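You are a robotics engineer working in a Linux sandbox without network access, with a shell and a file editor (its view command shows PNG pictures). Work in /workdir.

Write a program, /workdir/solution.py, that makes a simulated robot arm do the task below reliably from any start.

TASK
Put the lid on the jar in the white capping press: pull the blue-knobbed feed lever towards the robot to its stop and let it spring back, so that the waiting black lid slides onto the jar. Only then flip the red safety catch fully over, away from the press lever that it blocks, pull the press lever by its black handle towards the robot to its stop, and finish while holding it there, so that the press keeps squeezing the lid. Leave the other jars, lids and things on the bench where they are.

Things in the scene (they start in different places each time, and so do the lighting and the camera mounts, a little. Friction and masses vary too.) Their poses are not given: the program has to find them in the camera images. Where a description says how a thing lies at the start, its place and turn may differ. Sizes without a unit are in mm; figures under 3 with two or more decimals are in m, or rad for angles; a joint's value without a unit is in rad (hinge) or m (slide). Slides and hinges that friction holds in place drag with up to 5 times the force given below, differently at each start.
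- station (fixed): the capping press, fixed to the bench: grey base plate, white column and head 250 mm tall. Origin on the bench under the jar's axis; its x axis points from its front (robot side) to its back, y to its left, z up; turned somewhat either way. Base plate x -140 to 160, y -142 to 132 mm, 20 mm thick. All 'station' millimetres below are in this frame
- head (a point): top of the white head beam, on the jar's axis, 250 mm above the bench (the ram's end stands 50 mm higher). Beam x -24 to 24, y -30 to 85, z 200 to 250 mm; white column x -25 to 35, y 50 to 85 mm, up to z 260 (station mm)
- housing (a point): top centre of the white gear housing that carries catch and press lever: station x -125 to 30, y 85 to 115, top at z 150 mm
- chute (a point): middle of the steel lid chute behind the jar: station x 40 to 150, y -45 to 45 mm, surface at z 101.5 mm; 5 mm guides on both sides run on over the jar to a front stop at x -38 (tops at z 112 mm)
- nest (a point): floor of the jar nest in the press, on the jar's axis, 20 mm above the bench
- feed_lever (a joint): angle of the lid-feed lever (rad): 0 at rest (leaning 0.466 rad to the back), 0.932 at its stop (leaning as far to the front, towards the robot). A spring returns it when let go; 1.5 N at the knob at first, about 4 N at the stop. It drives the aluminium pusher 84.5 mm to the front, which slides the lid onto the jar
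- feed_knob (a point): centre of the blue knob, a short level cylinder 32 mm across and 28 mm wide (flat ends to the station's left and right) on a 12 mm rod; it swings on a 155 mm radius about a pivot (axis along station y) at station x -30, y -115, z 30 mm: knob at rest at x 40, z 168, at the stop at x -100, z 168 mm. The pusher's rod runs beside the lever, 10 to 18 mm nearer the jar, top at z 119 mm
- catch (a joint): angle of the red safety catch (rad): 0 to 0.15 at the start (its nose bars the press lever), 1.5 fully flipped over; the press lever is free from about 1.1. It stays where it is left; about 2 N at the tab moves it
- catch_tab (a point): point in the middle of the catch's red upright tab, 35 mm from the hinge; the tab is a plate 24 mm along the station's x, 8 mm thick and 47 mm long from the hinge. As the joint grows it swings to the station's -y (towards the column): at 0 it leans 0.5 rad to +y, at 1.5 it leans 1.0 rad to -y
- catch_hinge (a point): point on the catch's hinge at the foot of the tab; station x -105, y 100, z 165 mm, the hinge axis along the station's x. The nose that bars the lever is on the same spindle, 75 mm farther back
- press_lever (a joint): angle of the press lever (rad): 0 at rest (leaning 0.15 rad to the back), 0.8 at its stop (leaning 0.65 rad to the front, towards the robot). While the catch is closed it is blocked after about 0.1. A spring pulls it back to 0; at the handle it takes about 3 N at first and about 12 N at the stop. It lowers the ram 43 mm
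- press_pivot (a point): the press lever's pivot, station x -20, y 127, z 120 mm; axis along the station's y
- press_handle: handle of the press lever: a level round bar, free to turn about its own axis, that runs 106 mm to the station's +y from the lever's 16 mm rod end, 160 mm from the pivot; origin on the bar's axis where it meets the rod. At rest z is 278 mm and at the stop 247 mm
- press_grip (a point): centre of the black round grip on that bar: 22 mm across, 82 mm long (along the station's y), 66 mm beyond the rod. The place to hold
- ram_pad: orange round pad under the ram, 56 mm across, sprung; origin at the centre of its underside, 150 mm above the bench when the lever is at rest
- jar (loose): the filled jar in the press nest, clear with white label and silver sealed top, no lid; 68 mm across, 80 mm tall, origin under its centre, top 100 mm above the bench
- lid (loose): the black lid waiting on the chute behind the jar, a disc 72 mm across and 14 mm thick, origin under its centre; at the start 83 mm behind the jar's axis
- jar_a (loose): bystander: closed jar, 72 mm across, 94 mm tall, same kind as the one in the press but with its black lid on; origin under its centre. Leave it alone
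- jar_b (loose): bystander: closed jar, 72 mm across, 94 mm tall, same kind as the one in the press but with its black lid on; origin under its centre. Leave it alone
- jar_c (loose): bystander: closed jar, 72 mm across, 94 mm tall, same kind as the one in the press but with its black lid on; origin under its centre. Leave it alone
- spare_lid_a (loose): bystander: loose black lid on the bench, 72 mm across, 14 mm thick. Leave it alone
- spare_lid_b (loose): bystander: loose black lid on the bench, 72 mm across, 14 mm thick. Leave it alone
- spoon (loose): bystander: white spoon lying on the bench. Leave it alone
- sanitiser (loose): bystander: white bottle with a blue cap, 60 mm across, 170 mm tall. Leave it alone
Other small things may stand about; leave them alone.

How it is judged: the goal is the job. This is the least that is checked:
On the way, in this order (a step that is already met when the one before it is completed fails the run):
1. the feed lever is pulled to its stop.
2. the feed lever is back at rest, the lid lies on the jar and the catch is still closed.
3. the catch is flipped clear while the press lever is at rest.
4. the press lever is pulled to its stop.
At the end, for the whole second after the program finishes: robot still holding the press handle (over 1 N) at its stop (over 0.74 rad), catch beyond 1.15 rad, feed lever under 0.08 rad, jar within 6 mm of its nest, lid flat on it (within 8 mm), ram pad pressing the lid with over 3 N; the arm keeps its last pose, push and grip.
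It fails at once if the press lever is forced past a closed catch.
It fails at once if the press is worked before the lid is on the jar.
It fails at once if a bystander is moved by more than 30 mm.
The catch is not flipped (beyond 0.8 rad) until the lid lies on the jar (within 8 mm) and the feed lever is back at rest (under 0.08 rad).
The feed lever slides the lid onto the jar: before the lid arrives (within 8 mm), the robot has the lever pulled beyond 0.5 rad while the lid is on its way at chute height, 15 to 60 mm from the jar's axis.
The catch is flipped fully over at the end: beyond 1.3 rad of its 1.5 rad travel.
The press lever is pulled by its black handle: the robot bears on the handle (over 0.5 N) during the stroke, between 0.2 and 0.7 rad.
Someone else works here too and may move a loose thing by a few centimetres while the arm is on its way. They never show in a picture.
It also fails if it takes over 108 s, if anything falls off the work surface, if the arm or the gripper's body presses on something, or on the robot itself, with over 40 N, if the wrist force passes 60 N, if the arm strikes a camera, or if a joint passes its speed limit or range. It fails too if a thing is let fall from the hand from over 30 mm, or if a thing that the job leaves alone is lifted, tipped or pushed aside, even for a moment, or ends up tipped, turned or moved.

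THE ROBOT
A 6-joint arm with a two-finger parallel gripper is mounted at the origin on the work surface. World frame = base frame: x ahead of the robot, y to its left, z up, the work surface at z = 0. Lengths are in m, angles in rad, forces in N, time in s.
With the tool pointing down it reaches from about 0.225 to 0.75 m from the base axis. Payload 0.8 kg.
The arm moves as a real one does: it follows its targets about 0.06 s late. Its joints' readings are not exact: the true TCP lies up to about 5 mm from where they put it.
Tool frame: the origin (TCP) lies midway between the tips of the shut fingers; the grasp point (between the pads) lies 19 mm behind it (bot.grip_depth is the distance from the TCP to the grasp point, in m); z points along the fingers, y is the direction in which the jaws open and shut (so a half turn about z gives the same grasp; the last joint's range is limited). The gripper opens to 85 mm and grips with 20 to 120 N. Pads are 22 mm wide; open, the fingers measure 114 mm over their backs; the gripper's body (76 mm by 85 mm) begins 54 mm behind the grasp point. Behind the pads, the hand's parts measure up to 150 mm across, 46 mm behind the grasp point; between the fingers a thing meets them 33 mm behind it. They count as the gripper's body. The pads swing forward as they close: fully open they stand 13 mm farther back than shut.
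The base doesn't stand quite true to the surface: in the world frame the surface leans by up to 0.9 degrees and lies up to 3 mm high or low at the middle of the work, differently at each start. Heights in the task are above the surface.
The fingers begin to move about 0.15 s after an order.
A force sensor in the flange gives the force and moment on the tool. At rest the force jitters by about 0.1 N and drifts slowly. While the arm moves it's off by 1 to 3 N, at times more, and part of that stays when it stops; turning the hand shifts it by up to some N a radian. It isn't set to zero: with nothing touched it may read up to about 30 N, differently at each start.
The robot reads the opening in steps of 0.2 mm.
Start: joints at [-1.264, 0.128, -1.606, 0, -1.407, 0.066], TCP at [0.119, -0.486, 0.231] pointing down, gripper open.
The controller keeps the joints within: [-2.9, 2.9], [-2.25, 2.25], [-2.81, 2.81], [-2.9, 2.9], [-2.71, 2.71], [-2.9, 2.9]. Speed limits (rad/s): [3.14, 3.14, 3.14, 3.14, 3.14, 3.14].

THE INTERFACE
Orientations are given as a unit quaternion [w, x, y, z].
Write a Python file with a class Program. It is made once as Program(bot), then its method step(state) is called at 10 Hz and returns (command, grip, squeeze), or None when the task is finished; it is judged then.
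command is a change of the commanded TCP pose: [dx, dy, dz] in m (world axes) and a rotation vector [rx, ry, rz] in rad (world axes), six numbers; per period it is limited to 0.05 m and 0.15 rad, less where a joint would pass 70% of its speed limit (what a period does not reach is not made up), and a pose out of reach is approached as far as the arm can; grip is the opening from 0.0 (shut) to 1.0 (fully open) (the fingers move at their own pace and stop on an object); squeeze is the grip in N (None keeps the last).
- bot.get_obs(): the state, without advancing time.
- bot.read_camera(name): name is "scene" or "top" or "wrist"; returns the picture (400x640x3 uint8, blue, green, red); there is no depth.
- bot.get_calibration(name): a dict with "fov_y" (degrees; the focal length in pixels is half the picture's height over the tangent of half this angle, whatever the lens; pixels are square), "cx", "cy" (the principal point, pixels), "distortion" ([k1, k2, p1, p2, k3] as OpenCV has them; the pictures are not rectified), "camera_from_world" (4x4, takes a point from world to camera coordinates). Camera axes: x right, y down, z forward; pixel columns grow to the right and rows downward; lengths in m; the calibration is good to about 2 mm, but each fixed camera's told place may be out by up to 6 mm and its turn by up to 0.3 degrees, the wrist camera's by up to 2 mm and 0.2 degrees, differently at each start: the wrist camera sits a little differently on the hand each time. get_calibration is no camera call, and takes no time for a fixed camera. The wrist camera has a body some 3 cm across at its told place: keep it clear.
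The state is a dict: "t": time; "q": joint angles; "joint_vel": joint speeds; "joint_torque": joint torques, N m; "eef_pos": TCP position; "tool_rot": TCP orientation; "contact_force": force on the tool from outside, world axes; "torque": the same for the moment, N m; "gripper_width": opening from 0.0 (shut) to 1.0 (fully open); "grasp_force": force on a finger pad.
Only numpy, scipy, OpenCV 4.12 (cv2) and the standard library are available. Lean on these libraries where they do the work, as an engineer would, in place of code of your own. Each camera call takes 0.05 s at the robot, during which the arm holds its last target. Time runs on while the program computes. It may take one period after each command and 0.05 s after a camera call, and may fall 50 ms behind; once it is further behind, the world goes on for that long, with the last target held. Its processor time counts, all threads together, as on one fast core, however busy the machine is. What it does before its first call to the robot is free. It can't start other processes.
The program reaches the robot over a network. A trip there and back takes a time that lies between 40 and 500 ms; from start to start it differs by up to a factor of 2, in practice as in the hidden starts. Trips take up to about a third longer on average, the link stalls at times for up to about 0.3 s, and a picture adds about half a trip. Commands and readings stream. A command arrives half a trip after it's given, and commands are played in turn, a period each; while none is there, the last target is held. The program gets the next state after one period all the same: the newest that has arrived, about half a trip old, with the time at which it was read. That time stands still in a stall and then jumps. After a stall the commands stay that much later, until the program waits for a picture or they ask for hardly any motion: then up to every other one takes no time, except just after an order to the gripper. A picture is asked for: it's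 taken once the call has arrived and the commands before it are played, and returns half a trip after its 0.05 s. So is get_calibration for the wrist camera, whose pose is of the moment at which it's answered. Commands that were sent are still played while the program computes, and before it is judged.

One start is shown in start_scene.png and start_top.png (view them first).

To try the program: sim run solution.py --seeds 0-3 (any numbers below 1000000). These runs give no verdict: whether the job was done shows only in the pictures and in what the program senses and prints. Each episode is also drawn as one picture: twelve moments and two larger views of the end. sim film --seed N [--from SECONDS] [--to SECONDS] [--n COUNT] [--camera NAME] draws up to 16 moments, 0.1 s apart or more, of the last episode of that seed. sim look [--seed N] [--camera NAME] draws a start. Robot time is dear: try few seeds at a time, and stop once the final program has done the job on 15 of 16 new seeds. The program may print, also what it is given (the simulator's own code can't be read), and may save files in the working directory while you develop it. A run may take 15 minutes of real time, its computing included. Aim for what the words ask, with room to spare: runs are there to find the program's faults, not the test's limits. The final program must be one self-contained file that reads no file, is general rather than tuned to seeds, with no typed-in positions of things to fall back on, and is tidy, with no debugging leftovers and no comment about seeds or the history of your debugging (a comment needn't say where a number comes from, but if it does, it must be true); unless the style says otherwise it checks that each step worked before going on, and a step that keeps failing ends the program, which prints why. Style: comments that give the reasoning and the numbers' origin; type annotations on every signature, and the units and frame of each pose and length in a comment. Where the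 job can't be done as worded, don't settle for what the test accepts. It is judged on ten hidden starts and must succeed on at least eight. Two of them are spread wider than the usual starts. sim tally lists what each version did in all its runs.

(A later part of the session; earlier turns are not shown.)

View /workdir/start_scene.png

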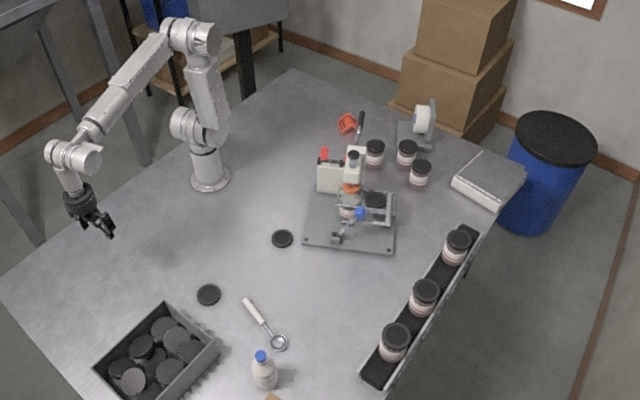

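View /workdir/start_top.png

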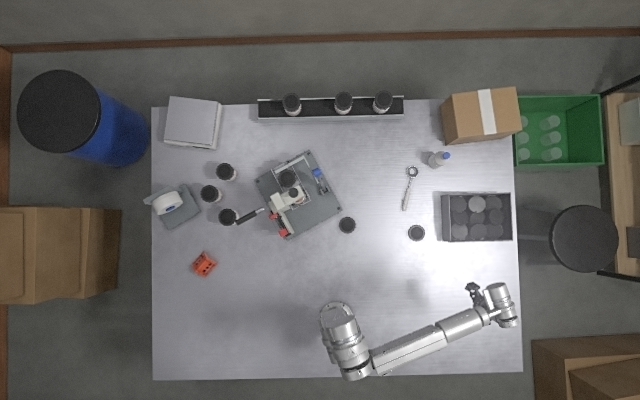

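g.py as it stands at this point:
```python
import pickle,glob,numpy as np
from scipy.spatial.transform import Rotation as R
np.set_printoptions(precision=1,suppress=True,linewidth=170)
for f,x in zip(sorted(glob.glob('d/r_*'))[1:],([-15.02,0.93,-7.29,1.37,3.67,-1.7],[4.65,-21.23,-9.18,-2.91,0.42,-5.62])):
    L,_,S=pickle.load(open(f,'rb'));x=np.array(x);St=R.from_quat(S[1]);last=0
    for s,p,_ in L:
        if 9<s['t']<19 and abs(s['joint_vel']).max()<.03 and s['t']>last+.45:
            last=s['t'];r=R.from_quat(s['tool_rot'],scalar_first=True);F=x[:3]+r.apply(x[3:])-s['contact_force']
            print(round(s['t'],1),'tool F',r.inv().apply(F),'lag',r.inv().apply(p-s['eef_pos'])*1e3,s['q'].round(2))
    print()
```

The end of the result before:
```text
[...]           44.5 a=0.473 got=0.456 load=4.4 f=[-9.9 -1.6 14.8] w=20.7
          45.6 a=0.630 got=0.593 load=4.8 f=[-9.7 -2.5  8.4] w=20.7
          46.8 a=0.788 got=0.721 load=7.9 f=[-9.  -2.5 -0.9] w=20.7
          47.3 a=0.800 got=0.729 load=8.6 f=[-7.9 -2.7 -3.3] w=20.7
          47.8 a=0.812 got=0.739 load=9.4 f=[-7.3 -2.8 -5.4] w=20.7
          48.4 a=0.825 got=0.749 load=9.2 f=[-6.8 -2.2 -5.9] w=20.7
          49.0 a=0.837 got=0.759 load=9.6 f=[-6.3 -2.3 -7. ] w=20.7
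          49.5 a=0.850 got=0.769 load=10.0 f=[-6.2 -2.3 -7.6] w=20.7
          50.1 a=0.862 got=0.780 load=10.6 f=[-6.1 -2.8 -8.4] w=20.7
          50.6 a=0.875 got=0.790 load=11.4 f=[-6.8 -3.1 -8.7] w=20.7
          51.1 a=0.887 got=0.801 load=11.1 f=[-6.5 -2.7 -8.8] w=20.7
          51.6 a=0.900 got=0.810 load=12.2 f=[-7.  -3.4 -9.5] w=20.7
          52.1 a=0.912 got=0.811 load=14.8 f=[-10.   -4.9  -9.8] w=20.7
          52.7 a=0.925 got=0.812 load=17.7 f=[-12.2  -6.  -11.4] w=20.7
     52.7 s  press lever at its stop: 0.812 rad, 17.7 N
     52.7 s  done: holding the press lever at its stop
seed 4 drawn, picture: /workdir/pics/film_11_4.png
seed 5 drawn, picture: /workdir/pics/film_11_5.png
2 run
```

```bash
cd /workdir; cat > g.py <<'E'
import pickle,glob,sys,numpy as np
from scipy.spatial.transform import Rotation as R
np.set_printoptions(precision=1,suppress=True,linewidth=190)
for f in sorted(glob.glob('d/r_*'))[-2:]:
    L,_,S=pickle.load(open(f,'rb'));St=R.from_quat(S[1]).inv();last=0
    if L[-1][0]['t']<50: continue
    for s,p,z in L:
        if 38<s['t'] and s['t']>last+.15:
            last=s['t'];r=St*R.from_quat(s['tool_rot'],scalar_first=True)
            print(round(s['t'],1),'F',St.apply(z-s['contact_force']),'cmd',St.apply(p-S[0])*1e3,'pos',St.apply(s['eef_pos']-S[0])*1e3,'z',r.apply([0,0,100]),' '.join(f'{q:.2f}' for q in s['q']),s['joint_torque'])
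E
python3 g.py
```

View /workdir/pics/film_11_5.png

```text
38.1 F [-1.   3.5  1.2] cmd [-14.2 193.  336.8] pos [-32.6 167.  336.5] z [ 29.6   0.1 -95.5] 0.53 0.00 -1.54 -0.01 -1.30 -1.32 [ -0.2 -12.8  14.2  -0.8   0.7  -0. ]
38.6 F [-1.   4.9  0.1] cmd [-14.2 193.  336.8] pos [-14.3 192.6 337.4] z [ 29.6   0.1 -95.5] 0.58 0.05 -1.49 -0.02 -1.30 -1.48 [  0.6 -13.5  14.3  -0.9   0.2  -0.1]
38.8 F [-0.9  4.9  0.3] cmd [-12.3 193.  330.7] pos [-14.3 192.6 337.4] z [ 29.6   0.1 -95.5] 0.58 0.05 -1.49 -0.02 -1.30 -1.48 [  0.5 -13.5  14.5  -0.9   0.2  -0.1]
39.0 F [-0.7  4.8  0.2] cmd [ -7.3 193.  314.4] pos [-14.4 192.6 337.3] z [ 29.6   0.1 -95.5] 0.58 0.05 -1.49 -0.02 -1.30 -1.48 [  0.6 -11.7  12.9  -0.8   0.8  -0. ]
39.2 F [-0.8  4.7 -0.8] cmd [ -0.7 193.  293.1] pos [-12.2 192.8 333.3] z [ 29.8   0.2 -95.5] 0.58 0.06 -1.49 -0.02 -1.29 -1.48 [  0.  -10.7  11.   -0.8   1.   -0. ]
39.4 F [-0.7  4.7 -0.5] cmd [  5.4 193.  273.5] pos [ -6.7 193.2 312.9] z [ 29.6   0.2 -95.5] 0.58 0.08 -1.52 -0.02 -1.25 -1.48 [ -1.5 -12.1  11.9  -0.8   1.   -0. ]
39.6 F [-1.7  4.   0.4] cmd [  9.  193.  261.9] pos [ -0.2 193.  291.1] z [ 29.5   0.1 -95.5] 0.58 0.10 -1.54 -0.02 -1.21 -1.48 [ -1.3 -13.6  12.4  -0.8   0.8  -0. ]
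39.8 F [-1.2  4.7  0.4] cmd [  9.4 193.  260.3] pos [  5.9 192.7 271.5] z [ 29.5   0.1 -95.6] 0.58 0.12 -1.56 -0.02 -1.16 -1.48 [ -1.2 -15.2  12.7  -0.9   0.8   0. ]
40.2 F [-1.1  4.4  0. ] cmd [  9.4 193.  260.3] pos [  9.3 192.6 260.8] z [ 29.5   0.1 -95.5] 0.58 0.13 -1.57 -0.02 -1.14 -1.48 [ -1.3 -15.8  12.5  -0.9   0.8   0.1]
40.4 F [ 0.2 -0.  -0. ] cmd [  9.4 193.  260.3] pos [  9.3 192.6 260.8] z [ 29.5   0.1 -95.5] 0.58 0.13 -1.57 -0.02 -1.14 -1.48 [ -1.2 -16.3  12.6  -0.8   0.8   0.1]
40.7 F [-0.   0.1  0.1] cmd [  9.4 193.  260.3] pos [  9.3 192.6 260.8] z [ 29.5   0.1 -95.5] 0.58 0.13 -1.57 -0.02 -1.14 -1.48 [ -1.2 -17.1  12.7  -0.8   0.8   0.1]
40.9 F [11.2 -1.4 -2.4] cmd [  9.4 193.  260.3] pos [  6.4 192.6 259.2] z [ 28.7   0.1 -95.8] 0.58 0.13 -1.58 -0.02 -1.15 -1.48 [ -1.2 -15.4  15.   -1.    3.3   0.1]
41.1 F [11.5 -1.7 -1.6] cmd [  8.2 193.1 260.5] pos [  6.4 192.6 259.2] z [ 28.7   0.1 -95.8] 0.58 0.13 -1.58 -0.02 -1.15 -1.48 [ -1.2 -16.2  15.   -1.    3.4   0. ]
41.3 F [11.4 -1.6 -1.6] cmd [ -0.3 193.1 261.5] pos [  6.4 192.6 259.2] z [ 28.7   0.1 -95.8] 0.58 0.13 -1.58 -0.02 -1.15 -1.48 [ -1.2 -16.2  15.   -1.    3.5   0. ]
41.5 F [ 2.2 -1.8  2.6] cmd [-10.9 193.1 262.1] pos [  5.8 192.5 259.4] z [ 28.9   0.1 -95.7] 0.58 0.13 -1.58 -0.02 -1.15 -1.48 [  0.1 -22.9  13.1  -1.1   1.8   0.1]
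41.7 F [-2.9 -0.8  8. ] cmd [-15.7 193.1 262.1] pos [ -1.7 192.5 260.5] z [ 29.4   0.2 -95.6] 0.58 0.10 -1.61 -0.02 -1.14 -1.47 [  0.4 -23.1  15.   -1.4   0.3   0.2]
42.2 F [-3.2  0.9 14.3] cmd [-15.7 193.1 262.1] pos [-16.6 192.4 261.4] z [ 29.3   0.1 -95.6] 0.58 0.06 -1.65 -0.02 -1.14 -1.47 [  1.5 -23.3  19.7  -1.2   0.8   0.1]
42.4 F [-3.   1.1 14.8] cmd [-20.4 193.1 261.1] pos [-16.6 192.4 261.4] z [ 29.3   0.1 -95.6] 0.58 0.06 -1.65 -0.02 -1.14 -1.47 [  1.7 -23.9  21.5  -1.1   1.    0.1]
42.5 F [-3.5  1.9 18. ] cmd [-31.  193.1 260.3] pos [-16.6 192.4 261.5] z [ 29.3   0.1 -95.6] 0.58 0.06 -1.65 -0.02 -1.14 -1.47 [  2.2 -28.5  19.4  -1.1   1.6   0.1]
42.7 F [-4.7  2.4 17.2] cmd [-39.5 193.1 259.2] pos [-19.8 192.4 261.4] z [ 29.5   0.1 -95.6] 0.58 0.05 -1.66 -0.02 -1.14 -1.47 [  2.5 -29.   18.9  -1.    1.3   0.1]
43.0 F [-6.1  2.6 18.7] cmd [-40.7 193.1 259. ] pos [-32.5 192.3 260.8] z [ 29.6   0.1 -95.5] 0.59 0.01 -1.70 -0.03 -1.13 -1.47 [  2.6 -25.2  20.3  -0.8   1.    0.1]
43.3 F [-7.   3.2 19.2] cmd [-40.7 193.1 259. ] pos [-40.8 192.3 259.8] z [ 29.7   0.1 -95.5] 0.59 -0.01 -1.72 -0.03 -1.13 -1.46 [  2.7 -24.3  20.5  -0.8   0.8   0.1]
43.5 F [-6.8  3.1 19.2] cmd [-45.2 192.8 256.8] pos [-40.8 192.3 259.8] z [ 29.7   0.1 -95.5] 0.59 -0.01 -1.72 -0.03 -1.13 -1.46 [  2.7 -24.1  20.6  -0.8   0.8   0.2]
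43.7 F [-6.1  3.  15.2] cmd [-55.6 192.8 254.4] pos [-40.7 192.3 259.7] z [ 29.8   0.1 -95.5] 0.59 -0.01 -1.72 -0.03 -1.13 -1.46 [  2.3 -25.   17.6  -0.8   0.7   0.1]
43.9 F [-7.6  2.4 14.6] cmd [-63.8 192.8 252. ] pos [-45.8 192.3 258.8] z [ 30.1   0.1 -95.4] 0.59 -0.03 -1.74 -0.03 -1.12 -1.46 [  2.5 -24.2  16.9  -0.7   0.2   0.1]
44.1 F [-9.   3.  15.2] cmd [-65.  192.8 251.6] pos [-55.7 192.2 256.8] z [ 30.2   0.1 -95.3] 0.59 -0.05 -1.77 -0.03 -1.12 -1.46 [  2.5 -21.5  17.4  -0.6  -0.1   0.2]
44.4 F [-9.4  3.1 14.8] cmd [-65.  192.8 251.6] pos [-63.2 192.2 254.7] z [ 30.3   0.1 -95.3] 0.59 -0.07 -1.80 -0.03 -1.11 -1.46 [  2.5 -20.4  17.5  -0.5  -0.3   0.2]
44.6 F [-9.6  3.  14.8] cmd [-69.1 192.6 248.9] pos [-63.2 192.2 254.7] z [ 30.3   0.1 -95.3] 0.59 -0.07 -1.80 -0.03 -1.11 -1.46 [  2.5 -20.2  17.5  -0.6  -0.2   0.2]
44.8 F [-8.2  2.6 10.4] cmd [-78.9 192.6 244.9] pos [-63.1 192.2 254.6] z [ 30.4   0.1 -95.3] 0.59 -0.07 -1.80 -0.03 -1.11 -1.46 [  2.  -20.9  14.8  -0.5  -0.2   0.1]
45.0 F [-9.   2.3  9.8] cmd [-86.7 192.6 241.3] pos [-67.2 192.2 253.3] z [ 30.7   0.1 -95.2] 0.59 -0.09 -1.81 -0.03 -1.11 -1.46 [  2.3 -20.4  13.6  -0.5  -0.5   0.2]
45.2 F [-9.9  1.9  8.9] cmd [-87.8 192.6 240.7] pos [-77.1 192.2 249.7] z [ 30.9   0.1 -95.1] 0.60 -0.11 -1.85 -0.03 -1.10 -1.45 [  2.3 -16.8  13.9  -0.4  -0.8   0.2]
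45.5 F [-9.9  2.3  8.4] cmd [-87.8 192.6 240.7] pos [-84.2 192.1 246.6] z [ 31.    0.1 -95.1] 0.60 -0.13 -1.87 -0.03 -1.09 -1.45 [  2.3 -15.6  13.7  -0.3  -0.9   0.1]
45.7 F [-10.    2.5   8.5] cmd [-91.6 192.5 237.7] pos [-84.2 192.1 246.6] z [ 31.    0.1 -95.1] 0.60 -0.13 -1.87 -0.03 -1.09 -1.45 [  2.3 -15.3  13.8  -0.3  -0.9   0.1]
45.9 F [-8.2  1.7  5.2] cmd [-100.7  192.5  232.2] pos [-84.1 192.2 246.5] z [ 31.    0.1 -95.1] 0.60 -0.13 -1.87 -0.03 -1.09 -1.45 [  2.  -16.4  11.6  -0.3  -0.8   0.1]
46.1 F [-8.3  1.5  3.1] cmd [-107.7  192.5  227.4] pos [-86.7 192.2 245.3] z [ 31.3   0.1 -95. ] 0.60 -0.14 -1.88 -0.03 -1.09 -1.45 [  2.1 -16.1   9.7  -0.2  -0.9   0.2]
46.3 F [-7.7  2.4  0.5] cmd [-108.7  192.5  226.6] pos [-96.  192.2 240.3] z [ 31.5   0.1 -94.9] 0.60 -0.17 -1.92 -0.03 -1.08 -1.45 [  2.  -10.8  10.   -0.1  -1.    0.1]
46.7 F [-9.1  1.9 -1.2] cmd [-108.7  192.5  226.6] pos [-102.7  192.1  236.3] z [ 31.8   0.1 -94.8] 0.60 -0.19 -1.94 -0.03 -1.07 -1.44 [ 2.1 -9.6  8.6  0.1 -1.6  0.1]
46.9 F [-9.3  2.1 -1. ] cmd [-110.2  192.3  225.2] pos [-102.7  192.1  236.3] z [ 31.8   0.1 -94.8] 0.60 -0.19 -1.94 -0.03 -1.07 -1.44 [ 2.1 -9.4  8.7  0.1 -1.6  0.1]
47.2 F [-8.3  1.4 -3.1] cmd [-110.2  192.3  225.2] pos [-103.8  192.1  235.5] z [ 31.9   0.2 -94.8] 0.61 -0.19 -1.95 -0.03 -1.06 -1.44 [ 1.9 -8.5  7.6  0.1 -1.5  0.1]
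47.4 F [-8.1  1.3 -3.3] cmd [-111.7  192.2  223.8] pos [-103.8  192.2  235.5] z [ 31.9   0.2 -94.8] 0.61 -0.19 -1.95 -0.03 -1.06 -1.44 [ 1.9 -8.5  7.6  0.1 -1.5  0.1]
47.7 F [-7.6  1.4 -5.3] cmd [-111.7  192.2  223.8] pos [-105.   192.2  234.7] z [ 32.    0.2 -94.7] 0.61 -0.20 -1.95 -0.04 -1.06 -1.44 [ 1.7 -6.6  7.4  0.1 -1.5  0.1]
47.9 F [-7.6  1.1 -5.3] cmd [-113.2  192.2  222.6] pos [-105.1  192.2  234.6] z [ 32.    0.2 -94.7] 0.61 -0.20 -1.96 -0.04 -1.06 -1.44 [ 1.8 -7.6  7.   0.1 -1.5  0.1]
48.3 F [-7.1  1.1 -5.9] cmd [-113.2  192.2  222.6] pos [-106.4  192.2  233.7] z [ 32.1   0.2 -94.7] 0.61 -0.20 -1.96 -0.04 -1.06 -1.44 [ 1.7 -7.2  6.5  0.1 -1.5  0.1]
48.5 F [-7.2  1.  -6. ] cmd [-114.8  192.1  221.3] pos [-106.4  192.2  233.7] z [ 32.1   0.2 -94.7] 0.61 -0.20 -1.96 -0.04 -1.06 -1.44 [ 1.7 -7.   6.5  0.1 -1.5  0.1]
48.8 F [-6.8  0.9 -7. ] cmd [-114.8  192.1  221.3] pos [-107.8  192.2  232.7] z [ 32.1   0.2 -94.7] 0.61 -0.20 -1.97 -0.04 -1.06 -1.44 [ 1.5 -6.1  6.4  0.  -1.6  0.1]
49.0 F [-6.6  0.9 -7. ] cmd [-116.4  192.   220.1] pos [-107.8  192.2  232.7] z [ 32.1   0.2 -94.7] 0.61 -0.20 -1.97 -0.04 -1.06 -1.44 [ 1.6 -6.5  6.1  0.1 -1.5  0.1]
49.4 F [-6.4  1.1 -7.6] cmd [-116.4  192.   220.1] pos [-109.1  192.1  231.8] z [ 32.2   0.2 -94.7] 0.61 -0.21 -1.97 -0.04 -1.06 -1.44 [ 1.4 -5.2  6.3  0.  -1.6  0.1]
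49.6 F [-6.5  0.9 -7.8] cmd [-117.9  192.   218.9] pos [-109.2  192.1  231.7] z [ 32.2   0.2 -94.7] 0.61 -0.21 -1.97 -0.04 -1.06 -1.44 [ 1.5 -6.1  5.8  0.  -1.6  0.1]
49.9 F [-6.1  0.5 -8.6] cmd [-117.9  192.   218.9] pos [-110.3  192.1  230.9] z [ 32.3   0.2 -94.7] 0.61 -0.21 -1.98 -0.04 -1.05 -1.44 [ 1.3 -4.4  6.2  0.  -1.7  0.1]
50.1 F [-6.6  0.3 -8.5] cmd [-119.5  192.   217.7] pos [-110.6  192.1  230.7] z [ 32.2   0.2 -94.7] 0.61 -0.21 -1.98 -0.04 -1.05 -1.44 [ 1.4 -5.9  5.6  0.  -1.7  0.1]
50.5 F [-7.1  0.2 -8.3] cmd [-119.5  192.   217.7] pos [-112.   192.1  229.7] z [ 32.3   0.2 -94.6] 0.61 -0.22 -1.98 -0.04 -1.05 -1.44 [ 1.4 -4.7  5.8  0.1 -1.8  0.1]
50.7 F [-7.1  0.3 -8.6] cmd [-121.1  191.9  216.4] pos [-112.1  192.1  229.7] z [ 32.3   0.2 -94.6] 0.61 -0.22 -1.98 -0.04 -1.05 -1.44 [ 1.4 -5.6  5.3  0.1 -1.8  0.1]
51.0 F [-7.3  0.5 -8.7] cmd [-121.1  191.9  216.4] pos [-113.4  192.1  228.6] z [ 32.3   0.2 -94.6] 0.61 -0.22 -1.99 -0.04 -1.05 -1.44 [ 1.4 -4.9  5.3  0.1 -1.8  0.1]
51.2 F [-7.5  0.5 -8.8] cmd [-122.7  191.9  215.2] pos [-113.5  192.1  228.6] z [ 32.3   0.2 -94.6] 0.61 -0.22 -1.99 -0.04 -1.05 -1.44 [ 1.4 -5.3  5.   0.1 -1.8  0.1]
51.5 F [-7.9  0.2 -9.4] cmd [-122.7  191.9  215.2] pos [-114.7  192.1  227.6] z [ 32.4   0.2 -94.6] 0.61 -0.22 -1.99 -0.04 -1.05 -1.44 [ 1.4 -4.7  4.5  0.1 -2.1  0.1]
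51.7 F [-7.6  0.1 -9.4] cmd [-124.2  191.9  213.9] pos [-114.7  192.1  227.6] z [ 32.4   0.2 -94.6] 0.61 -0.22 -1.99 -0.04 -1.05 -1.44 [ 1.4 -4.9  4.6  0.1 -2.   0.1]
52.0 F [-11.1   0.1  -9.7] cmd [-124.2  191.9  213.9] pos [-114.9  192.1  227.5] z [ 32.8   0.2 -94.5] 0.61 -0.23 -2.00 -0.04 -1.04 -1.44 [ 1.4 -4.2  3.   0.3 -3.   0.1]
52.2 F [-11.    0.5  -9.8] cmd [-125.6  191.9  212.5] pos [-114.9  192.1  227.5] z [ 32.8   0.2 -94.5] 0.61 -0.23 -2.00 -0.04 -1.04 -1.44 [ 1.4 -4.5  2.9  0.3 -3.   0.2]
52.6 F [-13.3   0.8 -11.6] cmd [-125.6  191.9  212.5] pos [-115.   192.1  227.4] z [ 33.2   0.2 -94.3] 0.61 -0.23 -2.00 -0.04 -1.04 -1.44 [ 1.5 -3.4  1.2  0.5 -3.8  0.2]
```

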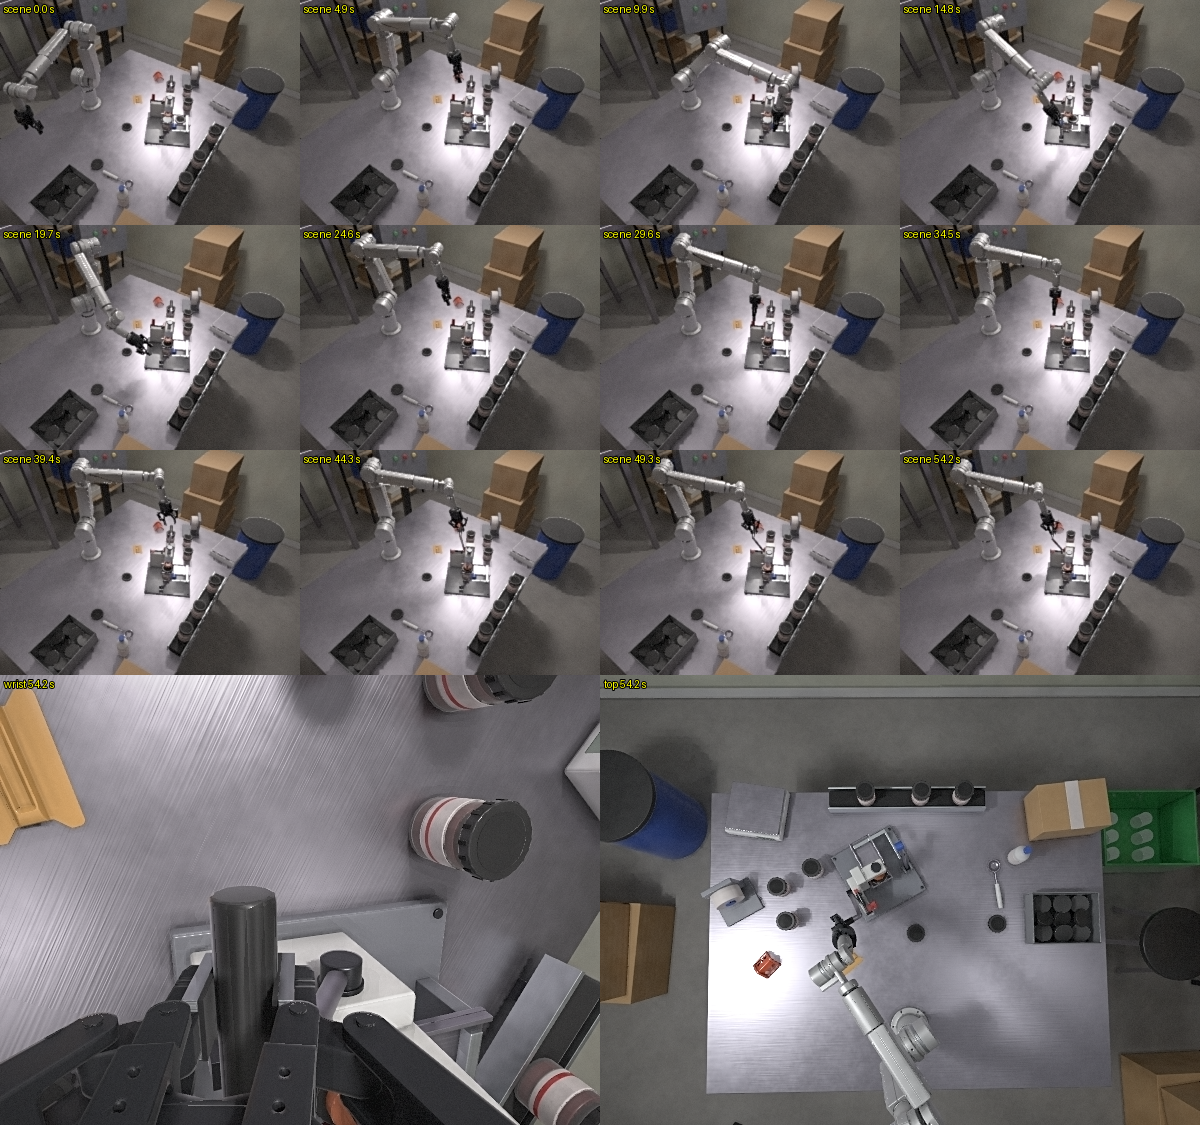

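```bash
cd /workdir; cat > kin.py <<'E'
import numpy as np
from scipy.spatial.transform import Rotation as R
from scipy.optimize import least_squares
OFF=np.array([[0,.0108,.2472],[0,0,.3646],[0,0,.4584],[0,-.0438,0],[0,0,.3028],[0,0,0]])
def fk(q):
    r=R.identity();p=np.zeros(3)
    for ax,s,a,o in zip('zyyzyz',(1,1,-1,1,-1,1),q,OFF):
        r=r*R.from_euler(ax,s*a);p=p+r.apply(o)
    return p,r*R.from_euler('z',3.1414)
def ik(p,r,q0):
    def f(q):
        a,b=fk(q);return np.r_[a-p,(b*r.inv()).as_rotvec()*.3]
    s=least_squares(f,q0);return s.x,abs(s.fun).max()
E
cat > g.py <<'E'
import pickle,glob,sys,numpy as np,solution as So
from kin import *
np.set_printoptions(precision=1,suppress=True,linewidth=190)
for f in sorted(glob.glob('d/r_*'))[-2:]:
    L,_,S=pickle.load(open(f,'rb'));St=So.Station(S[0],R.from_quat(S[1]));h=St.hand(.3,np.pi/2)
    for i in range(1,len(L)):
        s=L[i][0];p=L[i-1][1]
        if np.allclose(L[i-2][1],p,atol=1e-7,rtol=0) and not np.allclose(L[i][1],p,atol=1e-7,rtol=0):
            e=St.turn.inv().apply(p-s['eef_pos'])*1e3
            if s['t']>37: print(round(s['t'],1),e,(ik(p,h,s['q'])[0]-s['q'])*1e3,s['joint_torque'],(s['eef_pos']-fk(s['q'])[0])*1e3)
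            else: print(round(s['t'],1),e,s['gripper_width'].__round__(2))
    print()
E
python3 g.py
```

```text
4.8 [-0.2  0.2 -0.2] 1.0
6.7 [-0.1  0.7 -0.7] 1.0
8.7 [-0.6 -0.3 -0. ] 0.68
11.0 [-0.3 -0.7 -0.7] 0.32
12.2 [-0.3 -0.2 -0.9] 0.32
13.3 [-0.4  0.3 -0.9] 0.32
14.4 [-0.5  0.7 -0.8] 0.32
15.5 [-0.7  1.  -0.9] 0.32
16.7 [-0.7  1.  -1. ] 0.32
17.3 [-0.5  0.8 -0.2] 0.32
18.7 [0.2 0.4 0.1] 0.68
20.7 [-0.5  0.3 -0.7] 0.68
22.9 [ 0.4 -0.3 -0.7] 0.68
24.7 [-0.7  0.7 -0.7] 0.0
26.3 [-0.   0.3 -0.3] 0.0
27.8 [-0.1  0.3 -0.6] -0.0
28.9 [-0.2  0.3 -0.4] -0.0
30.1 [-0.2  0.4 -0.4] -0.0
30.6 [-0.2  0.1 -0.7] -0.0
31.1 [-0.2 -0.9 -2. ] -0.0
33.0 [-0.1  0.8  0.5] 0.0
36.3 [-0.1  0.  -0.2] 0.61
38.8 [-0.   0.2 -0.4] [ 0.8  1.2  0.6 -0.9 -0.4  1.3] [ -1.5 -23.1  12.7  -1.4   0.7   0.1] [-0.1  0.2  0. ]
39.9 [-0.2  0.5 -0.6] [ 1.1  1.6  0.9 -0.2 -0.3  1.3] [  1.2 -23.8  11.7  -0.7  -0.2   0.2] [-0.1  0.2  0. ]
41.1 [-0.2  0.7 -0.8] [ 1.1  1.8  0.9 -0.   0.2  1.3] [  3.1 -20.2  10.8   0.4   0.7   0.2] [-0.1  0.2  0. ]
42.2 [-0.7  0.6 -0.9] [ 1.6  1.3 -0.2  0.1  0.2  1.4] [  3.9 -19.3   9.7   0.7   1.    0.2] [-0.1  0.2  0. ]
43.5 [-0.6  0.5 -0.9] [ 1.5  1.3 -0.2  0.1  0.2  1.3] [  3.7 -18.7   9.7   0.6   1.    0.2] [-0.1  0.2  0. ]
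44.6 [-2.4  0.3 -2.3] [ 2.8  1.8 -1.6  2.9 -1.4  1.7] [  5.2 -17.2   8.    1.6   0.4   0.3] [-0.1  0.2 -0. ]
45.2 [-2.7  0.2 -2.3] [ 3.   1.7 -1.7  3.2 -2.2  1.8] [  5.5 -17.3   7.9   1.7   0.1   0.3] [-0.1  0.2 -0. ]
45.7 [-2.8  0.1 -2.4] [ 3.2  1.6 -1.8  3.3 -2.5  1.8] [  5.6 -17.4   7.7   1.8  -0.1   0.3] [-0.1  0.2 -0. ]
46.2 [-3.1  0.  -2.5] [ 3.3  1.6 -2.   3.8 -3.   1.9] [  5.8 -17.4   7.5   2.   -0.2   0.3] [-0.1  0.2 -0. ]
46.7 [-4.5 -0.1 -3.6] [ 4.4  2.  -3.2  6.2 -4.2  2.1] [  6.8 -16.6   6.3   2.8  -0.7   0.3] [-0.1  0.2 -0. ]

5.0 [ 0.2  0.4 -0.6] 1.0
6.8 [ 0.1  0.7 -0.6] 1.0
8.6 [-1.2 -1.3 -0.8] 0.68
11.0 [ 0.1  0.8 -0.9] 0.32
12.2 [ 0.6  0.7 -0.4] 0.32
13.3 [ 0.8  0.5 -0.1] 0.32
14.4 [ 0.8  0.  -0.1] 0.32
15.6 [-0.  -0.5 -0.6] 0.32
16.7 [-0.4 -0.8 -1.4] 0.32
17.2 [-0.4 -0.4 -1. ] 0.32
17.8 [-0.2 -0.1 -0.8] 0.32
18.3 [-0.1  0.2 -0.7] 0.32
19.6 [ 0.8  1.8 -0.6] 0.68
21.8 [ 0.5  0.5 -0.2] 0.68
24.0 [-0.   0.5 -0.9] 0.68
25.7 [0.3 0.2 0.1] 0.0
27.3 [ 0.1  0.4 -0.5] 0.0
29.0 [ 0.4  0.5 -0.6] -0.0
30.2 [-0.5  0.6 -1.4] -0.0
31.4 [ 0.3  0.7 -0.5] 0.0
31.9 [ 0.1  0.1 -0.5] 0.0
32.5 [ 0.1  0.5 -0.5] 0.0
33.0 [ 0.1  0.2 -1.1] -0.0
33.6 [-0.  -0.5 -2.4] -0.0
35.5 [ 0.5  0.6 -0.7] 0.0
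38.7 [ 0.1  0.4 -0.6] [ 2.   0.5 -0.9 -1.9  1.1  2.5] [  0.5 -13.6  14.4  -0.9   0.2  -0.1] [-0.1  0.2  0. ]
41.1 [3.  0.4 1.1] [ 1.7  0.9  1.4 -2.7  8.5  2.5] [ -1.2 -16.2  15.   -1.    3.4   0. ] [-0.1  0.2  0. ]
42.2 [0.9 0.7 0.7] [ 2.3  0.2  1.2 -2.   1.8  2.6] [  1.5 -23.4  20.4  -1.2   0.9   0.1] [-0.1  0.2  0. ]
43.4 [ 0.   0.8 -0.8] [ 2.4  1.5  0.  -1.3 -0.   2.9] [  2.7 -24.2  20.5  -0.8   0.8   0.2] [-0.1  0.2  0. ]
44.5 [-1.8  0.7 -3.1] [ 2.4  2.7 -2.8 -0.7 -2.7  3.1] [  2.5 -20.3  17.5  -0.6  -0.2   0.2] [-0.1  0.2  0. ]
45.6 [-3.6  0.5 -6. ] [ 2.3  4.3 -6.2 -0.1 -4.6  3.2] [  2.3 -15.4  13.8  -0.3  -0.9   0.2] [-0.1  0.2  0. ]
46.8 [-6.   0.3 -9.7] [  2.2   6.5 -10.9   0.9  -6.4   3.4] [ 2.  -9.4  8.7  0.1 -1.6  0.1] [-0.1  0.2  0. ]
47.3 [ -6.4   0.2 -10.3] [  2.    6.9 -11.9   0.8  -6.2   3.3] [ 1.9 -8.5  7.6  0.1 -1.5  0.1] [-0.1  0.2  0. ]
47.8 [ -6.6   0.1 -10.8] [  1.9   7.2 -12.4   0.8  -6.1   3.3] [ 1.8 -7.7  7.   0.  -1.5  0.1] [-0.1  0.2  0. ]
48.4 [ -6.8   0.  -11.1] [  1.8   7.5 -12.8   0.8  -6.2   3.3] [ 1.7 -7.   6.5  0.1 -1.5  0.1] [-0.1  0.2  0. ]
49.0 [ -7.   -0.  -11.4] [  1.7   7.7 -13.2   0.8  -6.3   3.3] [ 1.6 -6.5  6.1  0.1 -1.5  0.1] [-0.1  0.2  0. ]
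49.5 [ -7.1  -0.1 -11.6] [  1.7   7.8 -13.5   0.8  -6.5   3.3] [ 1.5 -6.2  5.8  0.1 -1.6  0.1] [-0.1  0.2  0. ]
50.1 [ -7.3  -0.2 -11.8] [  1.6   7.9 -13.7   0.8  -6.6   3.4] [ 1.4 -5.9  5.6  0.  -1.7  0.1] [-0.1  0.2  0. ]
50.6 [ -7.5  -0.2 -12. ] [  1.6   8.  -14.    0.8  -6.9   3.4] [ 1.4 -5.6  5.3  0.1 -1.8  0.1] [-0.1  0.2  0. ]
51.1 [ -7.6  -0.2 -12.2] [  1.6   8.1 -14.2   0.8  -7.    3.4] [ 1.4 -5.3  5.   0.1 -1.8  0.1] [-0.1  0.2  0. ]
51.6 [ -8.   -0.2 -12.5] [  1.6   8.2 -14.6   0.9  -7.5   3.5] [ 1.3 -5.   4.6  0.1 -2.   0.1] [-0.1  0.2  0. ]
52.1 [ -9.3  -0.2 -13.7] [  1.6   8.4 -16.1   1.5 -10.2   3.6] [ 1.4 -4.5  3.   0.3 -3.   0.1] [-0.1  0.2  0. ]
```

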